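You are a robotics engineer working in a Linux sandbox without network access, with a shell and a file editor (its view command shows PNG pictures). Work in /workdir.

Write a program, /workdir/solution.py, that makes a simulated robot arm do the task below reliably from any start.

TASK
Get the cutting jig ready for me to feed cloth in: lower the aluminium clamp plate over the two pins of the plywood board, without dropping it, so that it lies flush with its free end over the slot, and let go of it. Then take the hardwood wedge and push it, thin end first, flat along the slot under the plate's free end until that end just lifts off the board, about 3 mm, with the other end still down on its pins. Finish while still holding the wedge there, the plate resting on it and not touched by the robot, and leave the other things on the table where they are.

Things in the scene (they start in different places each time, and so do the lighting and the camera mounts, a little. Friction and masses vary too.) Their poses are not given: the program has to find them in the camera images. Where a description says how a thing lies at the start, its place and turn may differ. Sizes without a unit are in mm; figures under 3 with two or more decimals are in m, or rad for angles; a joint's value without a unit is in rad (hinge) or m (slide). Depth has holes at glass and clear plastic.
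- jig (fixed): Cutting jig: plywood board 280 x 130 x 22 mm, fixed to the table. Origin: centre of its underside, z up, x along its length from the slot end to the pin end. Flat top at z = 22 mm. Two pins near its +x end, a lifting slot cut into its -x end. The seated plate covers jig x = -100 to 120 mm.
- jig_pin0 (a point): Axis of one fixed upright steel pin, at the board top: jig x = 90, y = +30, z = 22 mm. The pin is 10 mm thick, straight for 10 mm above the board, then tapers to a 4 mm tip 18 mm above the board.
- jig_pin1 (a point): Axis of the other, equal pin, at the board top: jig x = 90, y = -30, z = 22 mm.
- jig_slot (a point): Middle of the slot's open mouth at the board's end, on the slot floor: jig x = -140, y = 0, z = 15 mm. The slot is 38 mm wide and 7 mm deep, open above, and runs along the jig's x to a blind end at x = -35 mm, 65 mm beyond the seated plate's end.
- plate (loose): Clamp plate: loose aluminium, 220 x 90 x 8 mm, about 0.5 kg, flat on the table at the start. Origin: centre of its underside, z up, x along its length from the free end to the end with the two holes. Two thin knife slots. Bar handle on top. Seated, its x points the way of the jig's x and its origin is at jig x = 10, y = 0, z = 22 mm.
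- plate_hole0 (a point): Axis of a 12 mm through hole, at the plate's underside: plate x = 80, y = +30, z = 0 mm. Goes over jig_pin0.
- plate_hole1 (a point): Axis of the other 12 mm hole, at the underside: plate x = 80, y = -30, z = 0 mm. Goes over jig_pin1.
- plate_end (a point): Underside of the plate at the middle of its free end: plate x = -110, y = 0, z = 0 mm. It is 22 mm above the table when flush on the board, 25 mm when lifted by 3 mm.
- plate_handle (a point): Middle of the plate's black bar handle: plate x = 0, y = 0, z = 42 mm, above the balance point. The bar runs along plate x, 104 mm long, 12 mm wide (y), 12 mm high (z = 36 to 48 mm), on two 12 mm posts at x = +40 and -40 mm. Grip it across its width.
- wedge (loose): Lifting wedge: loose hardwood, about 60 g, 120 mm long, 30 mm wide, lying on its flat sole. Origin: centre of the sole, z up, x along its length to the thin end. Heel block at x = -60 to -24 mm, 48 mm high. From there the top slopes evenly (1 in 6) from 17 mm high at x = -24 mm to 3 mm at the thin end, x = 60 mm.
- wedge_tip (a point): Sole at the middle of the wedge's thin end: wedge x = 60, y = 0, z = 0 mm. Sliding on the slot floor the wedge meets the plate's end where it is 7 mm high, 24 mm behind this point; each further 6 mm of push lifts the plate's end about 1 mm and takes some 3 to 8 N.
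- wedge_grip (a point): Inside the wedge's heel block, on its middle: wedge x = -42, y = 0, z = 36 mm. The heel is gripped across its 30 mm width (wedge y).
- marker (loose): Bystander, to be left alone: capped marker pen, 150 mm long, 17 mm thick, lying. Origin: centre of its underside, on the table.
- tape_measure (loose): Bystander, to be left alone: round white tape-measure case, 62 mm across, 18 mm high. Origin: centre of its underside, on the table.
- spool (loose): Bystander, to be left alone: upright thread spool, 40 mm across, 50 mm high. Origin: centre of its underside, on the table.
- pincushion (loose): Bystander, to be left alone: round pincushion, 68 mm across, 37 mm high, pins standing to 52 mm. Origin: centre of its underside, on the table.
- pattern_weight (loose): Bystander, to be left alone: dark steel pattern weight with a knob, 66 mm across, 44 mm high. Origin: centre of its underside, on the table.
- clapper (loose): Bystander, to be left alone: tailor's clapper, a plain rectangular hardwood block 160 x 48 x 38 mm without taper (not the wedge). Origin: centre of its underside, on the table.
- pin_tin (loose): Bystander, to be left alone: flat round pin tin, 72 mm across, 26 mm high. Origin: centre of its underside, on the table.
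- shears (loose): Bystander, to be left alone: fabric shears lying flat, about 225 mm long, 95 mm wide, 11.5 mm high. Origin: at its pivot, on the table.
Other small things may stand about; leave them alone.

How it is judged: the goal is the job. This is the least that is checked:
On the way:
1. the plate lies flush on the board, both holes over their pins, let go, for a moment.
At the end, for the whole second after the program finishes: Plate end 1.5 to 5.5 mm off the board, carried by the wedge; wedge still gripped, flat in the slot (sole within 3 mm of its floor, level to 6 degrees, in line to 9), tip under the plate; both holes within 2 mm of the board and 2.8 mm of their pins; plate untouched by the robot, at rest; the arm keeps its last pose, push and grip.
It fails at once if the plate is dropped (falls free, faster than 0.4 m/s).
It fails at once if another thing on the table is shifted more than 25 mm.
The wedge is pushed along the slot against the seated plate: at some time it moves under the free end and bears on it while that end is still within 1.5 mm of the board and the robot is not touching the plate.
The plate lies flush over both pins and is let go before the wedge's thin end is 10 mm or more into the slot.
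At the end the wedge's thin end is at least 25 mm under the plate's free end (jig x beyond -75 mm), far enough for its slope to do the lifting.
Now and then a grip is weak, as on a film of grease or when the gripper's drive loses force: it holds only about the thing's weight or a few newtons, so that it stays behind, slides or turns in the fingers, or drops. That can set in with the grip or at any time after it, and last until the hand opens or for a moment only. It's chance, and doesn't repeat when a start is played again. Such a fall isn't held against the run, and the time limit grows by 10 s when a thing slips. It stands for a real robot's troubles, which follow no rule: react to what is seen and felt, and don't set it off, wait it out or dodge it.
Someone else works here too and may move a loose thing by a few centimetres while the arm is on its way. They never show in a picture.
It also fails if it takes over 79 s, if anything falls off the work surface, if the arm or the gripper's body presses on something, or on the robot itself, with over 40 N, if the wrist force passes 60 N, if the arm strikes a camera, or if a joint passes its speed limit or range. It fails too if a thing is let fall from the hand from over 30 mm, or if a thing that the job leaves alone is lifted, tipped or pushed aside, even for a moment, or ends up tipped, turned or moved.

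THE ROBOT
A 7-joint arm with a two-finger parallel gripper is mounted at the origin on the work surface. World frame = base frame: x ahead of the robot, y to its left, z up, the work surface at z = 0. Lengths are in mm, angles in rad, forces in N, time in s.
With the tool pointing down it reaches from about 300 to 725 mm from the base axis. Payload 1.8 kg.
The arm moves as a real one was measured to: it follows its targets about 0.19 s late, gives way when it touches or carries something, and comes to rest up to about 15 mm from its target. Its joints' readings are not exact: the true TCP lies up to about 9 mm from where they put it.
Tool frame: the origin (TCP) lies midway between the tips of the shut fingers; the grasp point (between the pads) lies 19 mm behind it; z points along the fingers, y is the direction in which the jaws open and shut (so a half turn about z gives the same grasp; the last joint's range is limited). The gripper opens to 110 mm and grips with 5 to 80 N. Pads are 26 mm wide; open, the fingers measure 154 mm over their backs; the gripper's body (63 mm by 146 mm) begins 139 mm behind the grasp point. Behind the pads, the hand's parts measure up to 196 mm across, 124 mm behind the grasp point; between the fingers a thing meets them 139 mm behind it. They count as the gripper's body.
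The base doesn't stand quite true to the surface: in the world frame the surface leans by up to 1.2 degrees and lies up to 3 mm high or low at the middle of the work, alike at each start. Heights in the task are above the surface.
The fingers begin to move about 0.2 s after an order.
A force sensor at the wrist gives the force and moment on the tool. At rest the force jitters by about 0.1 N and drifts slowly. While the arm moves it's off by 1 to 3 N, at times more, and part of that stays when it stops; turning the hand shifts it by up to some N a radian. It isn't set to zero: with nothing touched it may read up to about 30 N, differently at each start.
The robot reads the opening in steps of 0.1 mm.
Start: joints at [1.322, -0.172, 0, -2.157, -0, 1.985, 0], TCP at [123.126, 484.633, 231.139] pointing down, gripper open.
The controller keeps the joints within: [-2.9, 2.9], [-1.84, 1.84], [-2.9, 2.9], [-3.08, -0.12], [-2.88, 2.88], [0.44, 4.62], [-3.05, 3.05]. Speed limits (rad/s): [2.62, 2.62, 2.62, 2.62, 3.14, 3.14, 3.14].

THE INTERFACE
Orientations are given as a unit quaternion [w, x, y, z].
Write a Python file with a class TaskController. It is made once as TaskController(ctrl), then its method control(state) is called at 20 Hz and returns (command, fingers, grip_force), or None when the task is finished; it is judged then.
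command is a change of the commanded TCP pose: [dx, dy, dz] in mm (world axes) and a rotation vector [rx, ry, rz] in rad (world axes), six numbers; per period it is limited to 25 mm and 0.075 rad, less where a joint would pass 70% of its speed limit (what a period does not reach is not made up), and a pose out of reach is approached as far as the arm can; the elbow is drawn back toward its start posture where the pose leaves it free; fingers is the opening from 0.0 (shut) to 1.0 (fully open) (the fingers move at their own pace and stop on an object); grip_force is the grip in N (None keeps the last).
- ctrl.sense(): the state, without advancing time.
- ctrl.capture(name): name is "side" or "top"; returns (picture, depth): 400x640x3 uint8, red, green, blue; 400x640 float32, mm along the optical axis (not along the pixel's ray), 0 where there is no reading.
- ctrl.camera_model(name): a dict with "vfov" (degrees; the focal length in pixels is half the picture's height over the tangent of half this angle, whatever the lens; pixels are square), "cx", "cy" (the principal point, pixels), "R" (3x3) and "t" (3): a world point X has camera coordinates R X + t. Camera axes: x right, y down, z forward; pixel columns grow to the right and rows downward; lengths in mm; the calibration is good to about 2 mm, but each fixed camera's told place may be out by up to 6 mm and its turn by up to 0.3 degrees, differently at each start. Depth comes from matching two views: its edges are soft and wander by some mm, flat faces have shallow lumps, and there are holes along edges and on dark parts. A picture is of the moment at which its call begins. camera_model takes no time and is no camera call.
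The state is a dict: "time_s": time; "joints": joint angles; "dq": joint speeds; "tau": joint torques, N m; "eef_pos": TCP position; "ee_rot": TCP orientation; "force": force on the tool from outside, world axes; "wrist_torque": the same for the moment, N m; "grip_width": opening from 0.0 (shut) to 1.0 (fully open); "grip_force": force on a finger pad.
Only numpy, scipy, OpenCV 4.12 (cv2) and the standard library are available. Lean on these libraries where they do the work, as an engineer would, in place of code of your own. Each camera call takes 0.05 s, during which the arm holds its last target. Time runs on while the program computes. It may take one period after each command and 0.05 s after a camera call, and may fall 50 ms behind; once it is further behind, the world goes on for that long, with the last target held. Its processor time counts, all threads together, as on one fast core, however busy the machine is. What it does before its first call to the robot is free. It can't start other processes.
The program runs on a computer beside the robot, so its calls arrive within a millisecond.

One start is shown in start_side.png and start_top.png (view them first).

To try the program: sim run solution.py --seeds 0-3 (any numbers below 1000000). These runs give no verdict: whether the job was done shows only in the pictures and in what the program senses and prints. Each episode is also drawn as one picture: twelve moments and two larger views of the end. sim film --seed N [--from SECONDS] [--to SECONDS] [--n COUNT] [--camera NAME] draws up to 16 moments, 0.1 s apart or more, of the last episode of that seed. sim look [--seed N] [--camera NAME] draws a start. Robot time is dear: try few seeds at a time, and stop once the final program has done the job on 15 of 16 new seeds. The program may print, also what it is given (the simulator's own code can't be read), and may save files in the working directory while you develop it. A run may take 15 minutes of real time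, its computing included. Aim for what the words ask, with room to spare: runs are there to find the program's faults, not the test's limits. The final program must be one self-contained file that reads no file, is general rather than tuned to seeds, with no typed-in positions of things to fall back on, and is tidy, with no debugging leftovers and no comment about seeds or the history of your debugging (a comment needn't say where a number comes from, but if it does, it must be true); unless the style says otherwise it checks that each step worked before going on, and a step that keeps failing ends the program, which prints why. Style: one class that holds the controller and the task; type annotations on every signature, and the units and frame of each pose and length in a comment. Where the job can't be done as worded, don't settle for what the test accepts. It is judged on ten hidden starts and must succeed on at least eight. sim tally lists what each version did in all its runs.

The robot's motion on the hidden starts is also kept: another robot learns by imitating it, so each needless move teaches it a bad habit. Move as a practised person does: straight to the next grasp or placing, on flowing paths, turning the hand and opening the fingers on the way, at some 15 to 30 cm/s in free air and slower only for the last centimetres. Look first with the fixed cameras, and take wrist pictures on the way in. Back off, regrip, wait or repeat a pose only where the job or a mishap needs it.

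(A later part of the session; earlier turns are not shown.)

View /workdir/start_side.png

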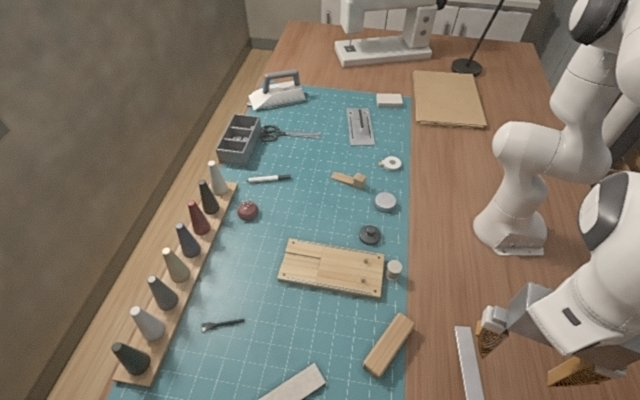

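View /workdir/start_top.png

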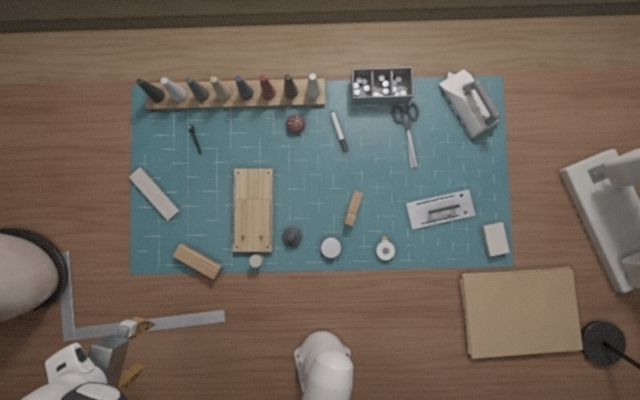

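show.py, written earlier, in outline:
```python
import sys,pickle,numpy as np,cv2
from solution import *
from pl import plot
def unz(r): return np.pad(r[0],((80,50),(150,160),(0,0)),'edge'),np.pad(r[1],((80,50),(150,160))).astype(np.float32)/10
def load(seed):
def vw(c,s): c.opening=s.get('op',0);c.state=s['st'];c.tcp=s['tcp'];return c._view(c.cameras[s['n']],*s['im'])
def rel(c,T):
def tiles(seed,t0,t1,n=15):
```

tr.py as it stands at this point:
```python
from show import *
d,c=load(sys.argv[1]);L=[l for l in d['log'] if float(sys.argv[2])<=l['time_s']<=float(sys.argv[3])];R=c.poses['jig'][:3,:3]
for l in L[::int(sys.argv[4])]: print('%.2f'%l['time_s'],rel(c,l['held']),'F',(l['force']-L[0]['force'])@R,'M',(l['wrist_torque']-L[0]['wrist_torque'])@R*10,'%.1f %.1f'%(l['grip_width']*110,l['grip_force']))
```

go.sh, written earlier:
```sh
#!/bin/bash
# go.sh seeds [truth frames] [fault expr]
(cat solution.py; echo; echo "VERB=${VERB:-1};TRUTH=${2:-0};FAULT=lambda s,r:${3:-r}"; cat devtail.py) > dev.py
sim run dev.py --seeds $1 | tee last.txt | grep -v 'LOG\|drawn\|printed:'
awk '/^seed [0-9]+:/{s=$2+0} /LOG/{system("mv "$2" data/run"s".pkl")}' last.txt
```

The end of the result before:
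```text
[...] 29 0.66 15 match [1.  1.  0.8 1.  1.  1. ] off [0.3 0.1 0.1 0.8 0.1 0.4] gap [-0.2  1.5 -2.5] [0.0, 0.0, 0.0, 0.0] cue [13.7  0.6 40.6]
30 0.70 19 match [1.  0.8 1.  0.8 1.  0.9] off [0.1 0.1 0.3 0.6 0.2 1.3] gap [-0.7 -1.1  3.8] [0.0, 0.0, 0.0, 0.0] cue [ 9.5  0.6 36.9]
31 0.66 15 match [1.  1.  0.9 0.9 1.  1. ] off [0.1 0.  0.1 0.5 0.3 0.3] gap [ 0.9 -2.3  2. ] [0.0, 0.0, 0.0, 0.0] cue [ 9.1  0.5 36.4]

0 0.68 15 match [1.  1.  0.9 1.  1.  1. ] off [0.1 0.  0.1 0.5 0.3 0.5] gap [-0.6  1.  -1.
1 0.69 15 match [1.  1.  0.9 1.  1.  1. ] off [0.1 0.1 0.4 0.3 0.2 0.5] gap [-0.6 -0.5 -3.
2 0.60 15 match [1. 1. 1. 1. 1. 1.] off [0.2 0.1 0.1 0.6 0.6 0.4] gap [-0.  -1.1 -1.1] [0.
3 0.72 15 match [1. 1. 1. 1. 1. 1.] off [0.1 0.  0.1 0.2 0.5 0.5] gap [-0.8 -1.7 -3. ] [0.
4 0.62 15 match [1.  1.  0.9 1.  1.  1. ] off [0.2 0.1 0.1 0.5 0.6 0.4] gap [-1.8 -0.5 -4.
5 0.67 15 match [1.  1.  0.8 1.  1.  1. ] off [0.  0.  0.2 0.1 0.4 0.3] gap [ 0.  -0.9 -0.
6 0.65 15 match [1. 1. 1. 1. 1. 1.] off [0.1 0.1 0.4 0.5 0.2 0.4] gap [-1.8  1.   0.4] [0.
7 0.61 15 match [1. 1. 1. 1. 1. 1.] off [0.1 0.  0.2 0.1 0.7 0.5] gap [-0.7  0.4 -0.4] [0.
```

```bash
cd /workdir && ./go.sh 32 0 "(setattr(s,'_lane_height',lambda w:44*(w>20)),r)[1]"; VERB=2 ./go.sh 33 0 "inject(s,r,'down wedge',0.2,30,F=5)"; ./go.sh 34 0 "inject(s,r,'picked plate',1.0,30,F=5)"; ./go.sh 15;  python3 chk.py 32 33 34
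```

```text
seed 32: ran (25.54 s, 0.64 s of it while the program computed)
  peaks (forces smoothed over 0.04 s; joint_speed as a share of its limit): {'wrist_N': 9.24, 'joint_speed': 0.51}
      10.39 down plate [ 9.2 -0.6 21.6  0.   0.1  0. ] kin [16.4  6.9 20.7 -0.   0.2 -0.2] w 9.3
      19.24 down wedge [-171.    -1.3   31.8   -0.1    0.    -0.3] kin [-169.7   -1.4   33.5   -0.    -0.    -0.3] w 27.4
    The wedge did not go down into the slot; aiming again.
      19.99 down wedge [-177.1    1.8   32.8   -0.    -0.    -0.1] kin [-175.8    1.7   34.8   -0.1   -0.    -0.1] w 27.4
    The wedge did not go down into the slot; aiming again.
      21.44 down wedge [-176.9   -1.6   13.5    0.2   -0.1    0.1] kin [-175.6   -2.1   15.8    0.2   -0.1    0.1] w 27.4
      23.59 pushed [-116.8   -0.3   14.1    0.3    0.     0.3] kin [-116.8   -0.9   16.4    0.3    0.     0.3] w 27.4
    The plate's end is 3.4 mm off the board.
    Done: the plate is on its pins and its free end rests on the wedge.
      cal [-2.7  8.3  0. ]
1 run
seed 33: ran (25.3 s, 0.5 s of it while the program computed)
  peaks (forces smoothed over 0.04 s; joint_speed as a share of its limit): {'wrist_N': 8.01, 'joint_speed': 0.52}; upsets: ['plate was moved 18 mm at 3.5 s']
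      3.80 follow plate side 18.6
      5.70 picked plate [-66.4 412.2   0.  168.    0.    0.2] kin [-66.4 412.2   0.  168.    0.    0.2] w 9.3
      10.50 hover plate [10.6 -0.1 49.9 -0.  -0.1  0.2] kin [ 4.3 -2.  50.  -0.3  0.1  0.1] w 9.3
      11.65 down plate [ 9.9 -0.5 21.9  0.2  0.1  0.1] kin [ 3.7 -2.4 22.  -0.1  0.3  0.1] w 9.3
      11.65 release plate [ 8.5 -0.2 22.5 -1.2  0.5 -0.1] kin [ 8.2 -0.1 22.  -0.1  0.3  0.1] w 9.3
      16.00 picked wedge [-88.6 285.    0.   71.7  -0.    0. ] kin [-88.6 285.    0.   71.7  -0.    0. ] w 27.7
      18.65 hover wedge [-171.2    1.6   34.5   -0.     0.     0.3] kin [-171.1    3.2   33.4   -0.1    0.1    0.3] w 27.7
      19.50 down wedge [-171.1    0.3   14.6   -0.    -0.     0. ] kin [-171.     1.9   13.4   -0.1   -0.     0. ] w 27.7
      21.50 pushed [-117.5    0.1   16.7   -0.     0.1   -0.1] kin [-117.9    1.7   15.6   -0.     0.1   -0.1] w 29.6
    The grip on the wedge gave way; gripping it again where the plate holds it.
      21.50 release wedge [-112.7    0.1   16.7   -0.     0.1   -0.1] kin [-117.9    1.7   15.6   -0.     0.1   -0.1] w 29.6
      23.35 pushed [-113.4    2.1   16.7   -0.     0.1    0.1] kin [-113.4    2.1   16.7   -0.     0.1    0.1] w 27.7
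    The plate's end is 3.8 mm off the board.
    Done: the plate is on its pins and its free end rests on the wedge.
      cal [-4.7 -1.7 -0. ]
1 run
seed 34: ran (25.65 s, 0.65 s of it while the program computed)
  peaks (forces smoothed over 0.04 s; joint_speed as a share of its limit): {'wrist_N': 8.16, 'joint_speed': 0.36}
      11.80 down plate [10.  -0.  21.8  0.1  0.   0. ] kin [ 3.9 -5.1 23.1 -0.1  0.3 -0. ] w 11.2
      21.35 down wedge [-179.    -0.1   15.3    0.    -0.     0. ] kin [-181.4    2.4   14.2    0.1   -0.     0. ] w 27.7
      23.55 pushed [-117.5    0.1   16.9    0.1    0.1   -0. ] kin [-124.3    2.5   15.8    0.1    0.1    0. ] w 27.7
    The plate's end is 2.5 mm off the board.
    Done: the plate is on its pins and its free end rests on the wedge.
      cal [-2.9 -5.  -0. ]
1 run
seed 15: ran (13.06 s, 0.61 s of it while the program computed)
  peaks (forces smoothed over 0.04 s; joint_speed as a share of its limit): {'wrist_N': 10.38, 'joint_speed': 0.28}
      10.91 down plate [ 9.4  0.4 22.1  0.   0.1  0.1] kin [11.  -1.3 20.6  0.1 -0.1 -0.1] w 9.3
    Stopped: a thing that is to be left alone blocks the way into the slot
      cal [-4.3  0.8 -0. ]
1 run
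32 t 23.6 lift 3.4 holes [89.8 -1.3 19.   0.3] grip 55 bystanders 8 max px [3.2 0.9] q7 2.89
33 t 23.4 lift 2.2 holes [90.8 -3.  23.  -0.2] grip 55 bystanders 6 max px [0. 1.] q7 2.71
34 t 23.6 lift 3.3 holes [91.3 -1.5 21.  -0.3] grip 55 bystanders 7 max px [0.2 1. ] q7 2.65
```

```bash
cd /workdir && sim tally | tail -6; python3 - <<'E'
from show import *
d,c=load(32);print(d['ev'])
for k in (0,1):
  v=vw(c,d['shots'][k]);P=c._apply(np.linalg.inv(c.poses['jig']),v.points)
  m=(P[...,0]<-140)&(P[...,0]>-330)&(abs(P[...,1])<80)&(P[...,2]>6)&(P[...,2]<100)
  Q=P[m]
  for x in range(-284,-160,8):
    print(x,[int(Q[(abs(Q[:,0]-x)<4)&(abs(Q[:,1]-y)<4),2].max(initial=0)) for y in range(-72,73,8)])
y,x=np.mgrid[90:-90:-.5,-300:-120:.5];P=c._apply(c.poses['jig'],np.dstack([x,y,0*x+20]))
im=c._sample(d['shots'][0]['im'][0],c._project(c.cameras['top'],P)).copy();cv2.rectangle(im,(2*(300-231),150),(378,210),(255,0,0))
save([im]+tiles(32,18,30,9))
E
python3 tr.py 32 18.5 23.6 3
```

View /workdir/pics/z.png

```text
version 15, dev.py: 1 runs, on seeds 21; peak wrist force 8 N, highest fall 0 mm, largest shift of a thing to be left alone 0 mm
version 16, dev.py: 1 runs, on seeds 32; peak wrist force 9 N, highest fall 0 mm, largest shift of a thing to be left alone 12 mm
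version 17, dev.py: 1 runs, on seeds 33; peak wrist force 8 N, highest fall 0 mm, largest shift of a thing to be left alone 11 mm
version 18, dev.py: 1 runs, on seeds 34; peak wrist force 8 N, highest fall 0 mm, largest shift of a thing to be left alone 0 mm
version 19, dev.py: 1 runs, on seeds 15; peak wrist force 10 N, highest fall 0 mm, largest shift of a thing to be left alone 0 mm
The program as it stands hasn't run.
[('picked plate', 5.9917), ('hover plate', 9.1917), ('down plate', 10.3917), ('release plate', 10.3917), ('picked wedge', 13.6917), ('hover wedge', 18.8417), ('down wedge', 19.2417), ('hover wedge', 19.6917), ('down wedge', 19.9917), ('hover wedge', 20.4917), ('down wedge', 21.4417), ('pushed', 23.5917)]
-284 [0, 0, 0, 0, 0, 0, 0, 0, 0, 0, 0, 0, 0, 0, 0, 0, 0, 0, 0]
-276 [0, 0, 0, 0, 0, 0, 0, 0, 0, 0, 0, 0, 0, 6, 6, 0, 0, 0, 0]
-268 [0, 0, 0, 0, 0, 0, 0, 0, 0, 0, 0, 9, 8, 8, 11, 10, 0, 0, 0]
-260 [0, 0, 0, 0, 0, 0, 0, 0, 0, 0, 0, 10, 17, 23, 25, 21, 10, 0, 6]
-252 [0, 0, 0, 0, 0, 0, 0, 0, 0, 0, 8, 18, 25, 29, 29, 29, 13, 0, 7]
-244 [0, 0, 0, 0, 0, 0, 0, 0, 0, 16, 24, 26, 34, 33, 33, 31, 23, 0, 0]
-236 [0, 0, 0, 0, 6, 0, 0, 0, 0, 19, 23, 24, 34, 37, 34, 34, 29, 8, 0]
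-228 [0, 0, 6, 0, 0, 0, 0, 0, 0, 19, 19, 35, 35, 38, 37, 36, 29, 11, 0]
-220 [0, 7, 6, 0, 0, 0, 0, 0, 0, 9, 18, 28, 33, 40, 37, 36, 28, 8, 6]
-212 [0, 8, 8, 0, 7, 6, 0, 0, 0, 0, 17, 23, 33, 36, 31, 32, 24, 6, 0]
-204 [0, 0, 6, 0, 0, 7, 6, 0, 0, 0, 0, 10, 16, 21, 21, 32, 16, 0, 0]
-196 [0, 6, 0, 0, 0, 0, 0, 0, 0, 0, 0, 0, 0, 7, 0, 6, 0, 0, 0]
-188 [0, 0, 0, 0, 0, 0, 0, 0, 0, 0, 0, 0, 0, 0, 0, 0, 0, 0, 0]
-180 [0, 0, 0, 0, 0, 0, 0, 0, 0, 0, 0, 0, 0, 6, 0, 0, 0, 0, 0]
-172 [0, 0, 0, 0, 0, 0, 0, 0, 0, 6, 0, 0, 0, 0, 0, 0, 0, 0, 0]
-164 [0, 0, 0, 0, 0, 0, 0, 0, 0, 0, 0, 0, 0, 0, 0, 0, 0, 0, 0]
-284 [0, 0, 0, 0, 0, 0, 0, 0, 0, 0, 0, 0, 0, 0, 0, 0, 0, 0, 0]
-276 [0, 0, 0, 0, 0, 0, 0, 0, 0, 0, 0, 0, 0, 0, 0, 0, 0, 0, 0]
-268 [0, 0, 0, 0, 0, 0, 0, 0, 0, 0, 0, 8, 0, 8, 9, 7, 6, 0, 0]
-260 [0, 0, 0, 0, 0, 0, 0, 0, 0, 0, 0, 10, 15, 19, 17, 17, 16, 15, 11]
-252 [0, 0, 0, 0, 0, 0, 0, 0, 0, 6, 9, 23, 28, 27, 26, 26, 20, 17, 15]
-244 [0, 0, 0, 0, 0, 0, 0, 0, 0, 0, 20, 26, 29, 34, 34, 32, 28, 23, 17]
-236 [0, 0, 0, 0, 0, 0, 0, 0, 0, 9, 23, 33, 36, 37, 39, 36, 31, 22, 17]
-228 [0, 0, 0, 0, 0, 0, 0, 0, 0, 0, 29, 31, 37, 38, 37, 35, 34, 24, 15]
-220 [0, 0, 0, 0, 0, 0, 0, 0, 0, 20, 25, 33, 36, 37, 38, 36, 30, 18, 9]
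-212 [0, 0, 0, 0, 0, 0, 0, 0, 0, 0, 25, 29, 34, 34, 37, 30, 25, 10, 9]
-204 [0, 0, 0, 0, 0, 0, 0, 0, 0, 0, 12, 26, 31, 33, 32, 35, 21, 12, 7]
-196 [0, 0, 0, 0, 6, 0, 0, 0, 0, 0, 0, 24, 19, 27, 26, 24, 23, 9, 0]
-188 [0, 0, 0, 0, 0, 0, 0, 0, 0, 0, 0, 0, 0, 0, 6, 7, 7, 0, 0]
-180 [0, 0, 0, 0, 0, 0, 0, 0, 0, 0, 0, 0, 0, 0, 0, 0, 0, 0, 0]
-172 [0, 0, 0, 0, 0, 0, 0, 0, 0, 0, 0, 0, 0, 0, 0, 0, 0, 0, 0]
-164 [0, 0, 0, 0, 0, 0, 0, 0, 0, 0, 0, 0, 0, 0, 0, 0, 0, 0, 0]
18.54 [-171.    -2.3   32.5   -0.    -0.    -0.4] F [0. 0. 0.] M [0. 0. 0.] 27.4 55.0
18.69 [-171.    -2.2   32.5   -0.1   -0.    -0.4] F [0.1 0.3 0. ] M [-0. -0. -0.] 27.4 55.0
18.89 [-171.1   -1.8   32.3   -0.1    0.    -0.4] F [-0.   0.3  0.2] M [-0.1 -0.1  0. ] 27.4 55.0
19.04 [-171.2   -1.6   32.3   -0.1    0.    -0.4] F [-0.1 -0.2  0.3] M [-0.7 -0.  -0. ] 27.4 55.0
19.19 [-171.    -1.3   31.9   -0.1   -0.    -0.3] F [-0.2 -0.1  2.4] M [-1.3  0.9  0.2] 27.4 55.0
19.39 [-171.6   -1.5   31.8   -0.     0.1   -0.2] F [-0.1 -0.5  0.3] M [-0.7 -0.3  0. ] 27.4 55.0
19.59 [-173.9    1.9   33.5   -0.1   -0.    -0.1] F [0.3 0.3 0.2] M [ 0.3 -0.1 -0. ] 27.4 55.0
19.74 [-176.7    2.3   33.3   -0.    -0.1   -0.1] F [-0.2  0.2  0.6] M [-0.7  0.9  0.1] 27.4 55.0
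19.89 [-177.1    1.9   33.    -0.    -0.1   -0.1] F [0.1 0.2 1.1] M [-0.7  0.8  0.1] 27.4 55.0
20.09 [-177.3    1.7   32.4   -0.     0.    -0.1] F [ 0.1 -0.2  2.9] M [-1.3  0.8  0.1] 27.4 55.0
20.24 [-177.3    0.7   32.6    0.     0.    -0.1] F [0.5 0.1 0. ] M [-0.1 -0.1  0. ] 27.4 55.0
20.44 [-177.1   -0.    32.7    0.     0.1    0.2] F [0.2 0.3 0.1] M [ 0.  -0.2  0.1] 27.4 55.0
20.59 [-177.1   -1.5   33.     0.2    0.1    0.2] F [0.  0.3 0.2] M [-0.4 -0.1  0.1] 27.4 55.0
20.74 [-176.7   -1.5   32.     0.2    0.     0.2] F [ 0.3 -0.   0.3] M [-0.2  0.1  0. ] 27.4 55.0
20.89 [-176.5   -1.7   30.5    0.2   -0.     0.2] F [-0.   0.1  1. ] M [-1.3  0.   0.1] 27.4 55.0
21.04 [-176.5   -2.    26.     0.2   -0.1    0.1] F [ 0.  -0.3  0.6] M [-0.4  0.4  0. ] 27.4 55.0
21.19 [-176.4   -1.8   18.7    0.2   -0.1    0.1] F [-0.1  0.1 -0.1] M [-0.7 -0.   0. ] 27.4 55.0
21.34 [-176.8   -1.5   13.7    0.2   -0.1    0.1] F [-0.2 -0.   1.1] M [-0.4 -0.9  0. ] 27.4 55.0
21.49 [-177.    -1.5   13.6    0.2   -0.1    0.1] F [0.4 0.2 1.9] M [ 0.6 -3.4 -0. ] 27.4 55.0
21.64 [-177.    -1.5   13.9    0.2   -0.1    0.1] F [0.  0.1 1.2] M [-0.2 -1.6 -0. ] 27.4 55.0
21.79 [-175.6   -1.3   14.     0.2   -0.1    0.2] F [-0.5  0.3  0.9] M [-0.4  0.8 -0. ] 27.4 55.0
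21.94 [-173.7   -1.1   14.2    0.3    0.1    0.2] F [-0.7 -0.3  1. ] M [-0.7  1.2  0.1] 27.4 55.0
22.09 [-168.7   -0.7   14.     0.1    0.     0.4] F [-0.5  0.2  1.1] M [-0.6  1.1  0.1] 27.4 55.0
22.24 [-163.2   -0.3   14.1    0.3    0.1    0.5] F [-0.8 -0.   1.3] M [-0.8  1.   0. ] 27.4 55.0
22.39 [-156.8    0.7   14.1    0.4    0.1    0.6] F [-0.5 -0.2  1. ] M [-0.5  1.1 -0. ] 27.4 55.0
22.54 [-150.     1.    14.1    0.2    0.1    0.6] F [-0.7  0.1  1.2] M [-0.2  1.3  0. ] 27.4 55.0
22.69 [-142.8    0.7   14.     0.3    0.1    0.6] F [-0.3  0.7  1.2] M [-0.3  1.3  0. ] 27.4 55.0
22.84 [-136.4    0.1   14.2    0.5    0.3    0.5] F [-2.1 -0.3  0.9] M [-0.   6.3 -0.1] 27.4 55.0
22.99 [-131.1   -0.3   14.1    0.4    0.4    0.4] F [-2.3 -0.1  2.1] M [ 0.   8.5 -0.1] 27.4 55.0
23.14 [-123.6   -0.2   14.1    0.4    0.     0.4] F [-2.   0.   1.5] M [0.4 8.  0. ] 27.4 55.0
23.29 [-120.7   -0.3   14.1    0.4    0.2    0.4] F [-2.1  0.3  1.3] M [0.4 8.8 0.1] 27.4 55.0
23.44 [-118.    -0.3   14.1    0.4    0.1    0.3] F [-2.4 -0.   1.6] M [0.4 8.9 0. ] 27.4 55.0
```

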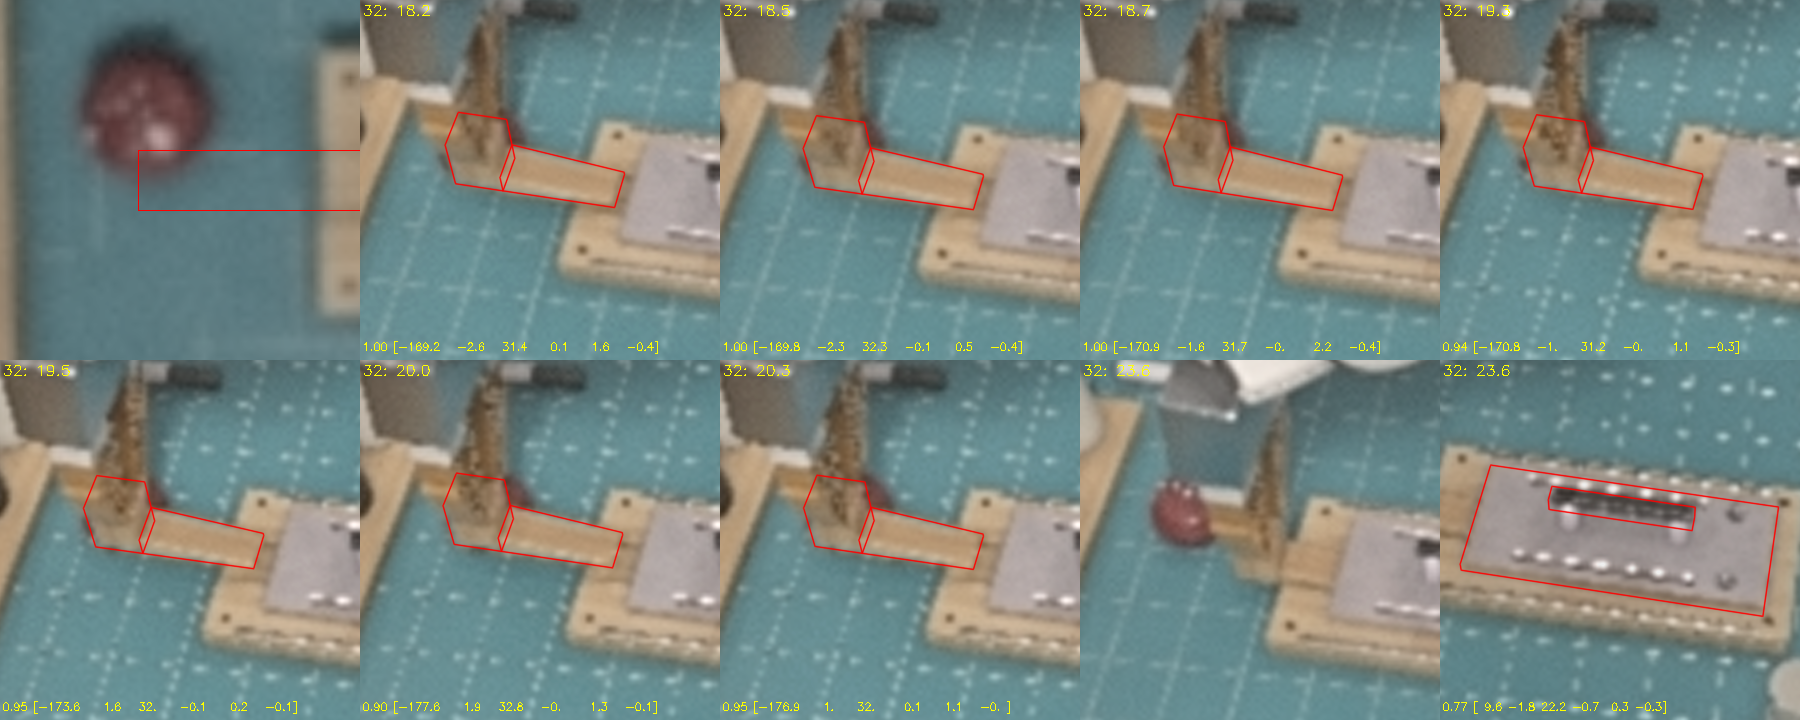

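```bash
cd /workdir && python3 - <<'E'
from show import *
d,c=load(33);print(d['ev'])
for k in (0,):
  v=vw(c,d['shots'][k]);P=c._apply(np.linalg.inv(c.poses['jig']),v.points)
  m=(P[...,0]<-140)&(P[...,0]>-330)&(abs(P[...,1])<80)&(P[...,2]>6)&(P[...,2]<100)
  Q=P[m]
  for x in range(-284,-160,8):
    print(x,[int(Q[(abs(Q[:,0]-x)<4)&(abs(Q[:,1]-y)<4),2].max(initial=0)) for y in range(-72,73,8)])
y,x=np.mgrid[90:-90:-.5,-300:-120:.5];P=c._apply(c.poses['jig'],np.dstack([x,y,0*x+20]))
im=c._sample(d['shots'][0]['im'][0],c._project(c.cameras['top'],P)).copy();cv2.rectangle(im,(2*(300-231),150),(378,210),(255,0,0))
save([im]+tiles(33,17,30,9))
E
python3 tr.py 33 18. 21.6 3; sed -n '/def _tool_pose/,$p' solution.py
```

View /workdir/pics/z.png

```text
[('picked plate', 5.7), ('hover plate', 10.5), ('down plate', 11.65), ('release plate', 11.65), ('picked wedge', 16.0), ('hover wedge', 18.65), ('down wedge', 19.5), ('pushed', 21.5), ('release wedge', 21.5), ('pushed', 23.35)]
-284 [0, 7, 0, 7, 8, 0, 0, 7, 0, 0, 0, 0, 0, 0, 0, 0, 0, 0, 0]
-276 [0, 6, 9, 8, 6, 0, 0, 0, 0, 0, 0, 6, 12, 10, 10, 14, 0, 0, 0]
-268 [0, 6, 6, 0, 6, 0, 0, 0, 7, 0, 0, 13, 13, 20, 20, 19, 13, 0, 0]
-260 [0, 0, 0, 8, 9, 0, 0, 0, 0, 7, 10, 17, 27, 32, 31, 28, 21, 7, 0]
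-252 [0, 0, 0, 0, 0, 0, 0, 0, 0, 0, 12, 26, 34, 37, 38, 36, 30, 22, 13]
-244 [0, 6, 0, 8, 0, 0, 0, 0, 0, 6, 20, 33, 38, 39, 40, 38, 35, 25, 15]
-236 [0, 0, 0, 0, 0, 0, 0, 0, 9, 12, 31, 31, 38, 44, 39, 41, 35, 29, 19]
-228 [0, 0, 0, 0, 0, 0, 0, 0, 0, 10, 25, 32, 38, 38, 40, 35, 33, 30, 14]
-220 [0, 0, 0, 0, 0, 0, 0, 0, 7, 7, 16, 23, 34, 35, 36, 33, 28, 18, 10]
-212 [0, 0, 0, 0, 0, 0, 0, 6, 0, 0, 6, 10, 17, 20, 31, 30, 27, 10, 6]
-204 [0, 0, 0, 0, 0, 0, 6, 0, 0, 7, 0, 7, 7, 8, 25, 28, 20, 0, 0]
-196 [0, 0, 0, 0, 0, 0, 7, 0, 0, 0, 0, 0, 0, 0, 7, 11, 0, 0, 0]
-188 [6, 0, 0, 0, 9, 0, 6, 6, 7, 6, 0, 0, 0, 0, 0, 0, 0, 0, 0]
-180 [0, 0, 0, 6, 6, 6, 0, 0, 0, 0, 0, 0, 0, 6, 6, 0, 0, 0, 0]
-172 [0, 0, 0, 0, 0, 0, 0, 0, 0, 0, 0, 0, 0, 0, 0, 0, 6, 0, 0]
-164 [0, 6, 8, 0, 0, 0, 7, 6, 0, 0, 0, 0, 0, 0, 0, 0, 9, 0, 0]
18.00 [-167.9    8.4   58.8    1.6   -0.2    0.1] F [0. 0. 0.] M [0. 0. 0.] 27.7 55.0
18.20 [-171.8   -2.    48.5   -0.5   -0.1    0.3] F [ 0.5 -0.  -0.4] M [-0.1 -0.8  0.1] 27.7 55.0
18.35 [-172.1    0.4   40.5   -0.2    0.     0.3] F [ 0.5  1.  -0.3] M [ 0.7 -0.5  0.1] 27.7 55.0
18.55 [-171.4    2.2   35.3   -0.1    0.     0.3] F [ 0.1  1.  -0.3] M [ 1.  -0.6  0.1] 27.7 55.0
18.75 [-170.8    0.9   34.2   -0.     0.     0.2] F [0.4 0.8 0. ] M [ 0.6 -0.5  0.1] 27.7 55.0
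18.90 [-170.6    0.2   33.3   -0.    -0.     0.1] F [0.2 0.5 0.7] M [-0.1 -0.7  0.1] 27.7 55.0
19.05 [-170.9    0.2   29.5    0.    -0.     0. ] F [1.  0.6 2.7] M [-0.1 -2.   0.2] 27.7 55.0
19.20 [-170.7    0.4   24.2   -0.1   -0.     0. ] F [ 0.4  0.7 -0. ] M [ 0.5 -0.8  0.1] 27.7 55.0
19.35 [-170.8    0.5   18.1   -0.    -0.1    0. ] F [ 0.1  1.2 -0.7] M [ 0.5 -0.7  0. ] 27.7 55.0
19.50 [-171.1    0.3   14.6   -0.    -0.     0. ] F [0.  0.6 2.6] M [ 1.  -3.3  0.1] 27.7 55.0
19.65 [-171.3    0.3   14.8   -0.1    0.     0. ] F [0.4 0.7 1.2] M [ 1.  -2.4  0.2] 27.7 55.0
19.80 [-170.5    0.5   14.9   -0.1   -0.     0. ] F [-0.4  0.9  0.5] M [ 0.8 -0.   0.1] 29.6 5.0
19.95 [-168.7    0.6   14.9   -0.1    0.1    0.1] F [-0.2  0.8  0.8] M [1.  0.4 0.2] 29.6 5.0
20.10 [-163.8   -0.    15.1   -0.1    0.1    0.2] F [-0.3  0.7  0.2] M [ 0.8 -0.1  0.1] 29.6 5.0
20.25 [-158.3   -0.1   15.1   -0.1    0.1    0.1] F [-0.3  0.9  1.1] M [0.8 0.3 0. ] 29.6 5.0
20.40 [-152.     0.2   15.4   -0.1    0.1    0.1] F [-0.5  1.3  0.8] M [0.9 0.2 0.1] 29.6 5.0
20.55 [-145.4   -0.1   15.4   -0.1    0.1    0.1] F [-0.4  0.9  1.3] M [0.7 0.6 0.1] 29.6 5.0
20.70 [-140.2   -0.1   16.    -0.1    0.3    0. ] F [-1.   1.2  1.5] M [0.9 4.2 0.1] 29.6 5.0
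20.85 [-135.5    0.    16.5   -0.1    0.6   -0.1] F [-2.2  0.5  1.7] M [1.1 7.9 0.1] 29.6 5.0
21.00 [-130.2   -0.    16.4   -0.1    0.6   -0.1] F [-3.   0.9  2.5] M [ 1.2 10.9  0.2] 29.6 5.0
21.15 [-122.8   -0.2   16.8   -0.     0.2   -0.1] F [-2.7  0.8  2.5] M [ 1.3 10.1  0.2] 29.6 5.0
21.30 [-119.4   -0.1   16.7   -0.     0.2   -0.1] F [-2.9  0.5  2. ] M [ 0.7 10.4  0. ] 29.6 5.0
21.45 [-117.6    0.1   16.7   -0.     0.1   -0.1] F [-2.8  0.7  2.6] M [ 0.5 10.4  0.1] 29.6 5.0
    def _tool_pose(self, waypoint: Array) -> Array:
        """Pose of the tool at a waypoint."""
        return self._pose(waypoint[:3], waypoint[3:]) @ DOWN

    @staticmethod
    def _waypoint(tool: Array, near: float | None = None) -> Array:
        """Waypoint of a tool pose; its yaw is the nearest to near, or to the last joint's middle."""
        yaw, pitch, roll = Rotation.from_matrix((tool @ DOWN)[:3, :3]).as_euler("ZYX")
        near = np.arctan2(tool[1, 3], tool[0, 3]) if near is None else near
        return np.r_[tool[:3, 3], near + (yaw - near + np.pi) % (2 * np.pi) - np.pi, pitch, roll]

    @staticmethod
    def _within_range(waypoint: Array) -> Array:
        """The waypoint with its yaw cut to what the last joint allows."""
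        middle = np.arctan2(waypoint[1], waypoint[0])
        yaw = np.clip(waypoint[3], middle - WRIST_RANGE, middle + WRIST_RANGE)
        return np.r_[waypoint[:3], yaw, waypoint[4:]]

    @staticmethod
    def _apply(pose: Array, points: ArrayLike) -> Array:
        """Points (mm) taken from a pose's own frame to the frame it is given in."""
        return np.asarray(points, float) @ pose[:3, :3].T + pose[:3, 3]

    @staticmethod
    def _difference(to: Array, start: Array) -> Array:
        """Shift (mm) and rotation vector (rad) between two poses, in the axes they are given in."""
        turn = Rotation.from_matrix(to[:3, :3] @ start[:3, :3].T).as_rotvec()
        return np.r_[to[:3, 3] - start[:3, 3], turn]

    @staticmethod
    def _displaced(pose: Array, change: Array) -> Array:
        """A pose after a shift (mm) and a rotation vector (rad), in the axes it is given in."""
        result = pose.copy()
        result[:3, 3] += change[:3]
        result[:3, :3] = Rotation.from_rotvec(change[3:]).as_matrix() @ pose[:3, :3]
        return result

    @staticmethod
    def _corners(part: Sequence[float]) -> Array:
        """The eight corners of a part: mm, thing's frame."""
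        x0, x1, width, bottom, top0, top1 = part
        return np.array([(x, y, z) for x, top in ((x0, top0), (x1, top1))
                         for y in (-width / 2, width / 2) for z in (bottom, top)])

    def _skeleton(self, name: str) -> Array:
        """Points along the long edges of a thing's parts: mm, its frame."""
        corners = [self._corners(part) for part in PARTS[name]]
        return np.vstack([np.linspace(c[:4], c[4:], 7).reshape(-1, 3) for c in corners])
```

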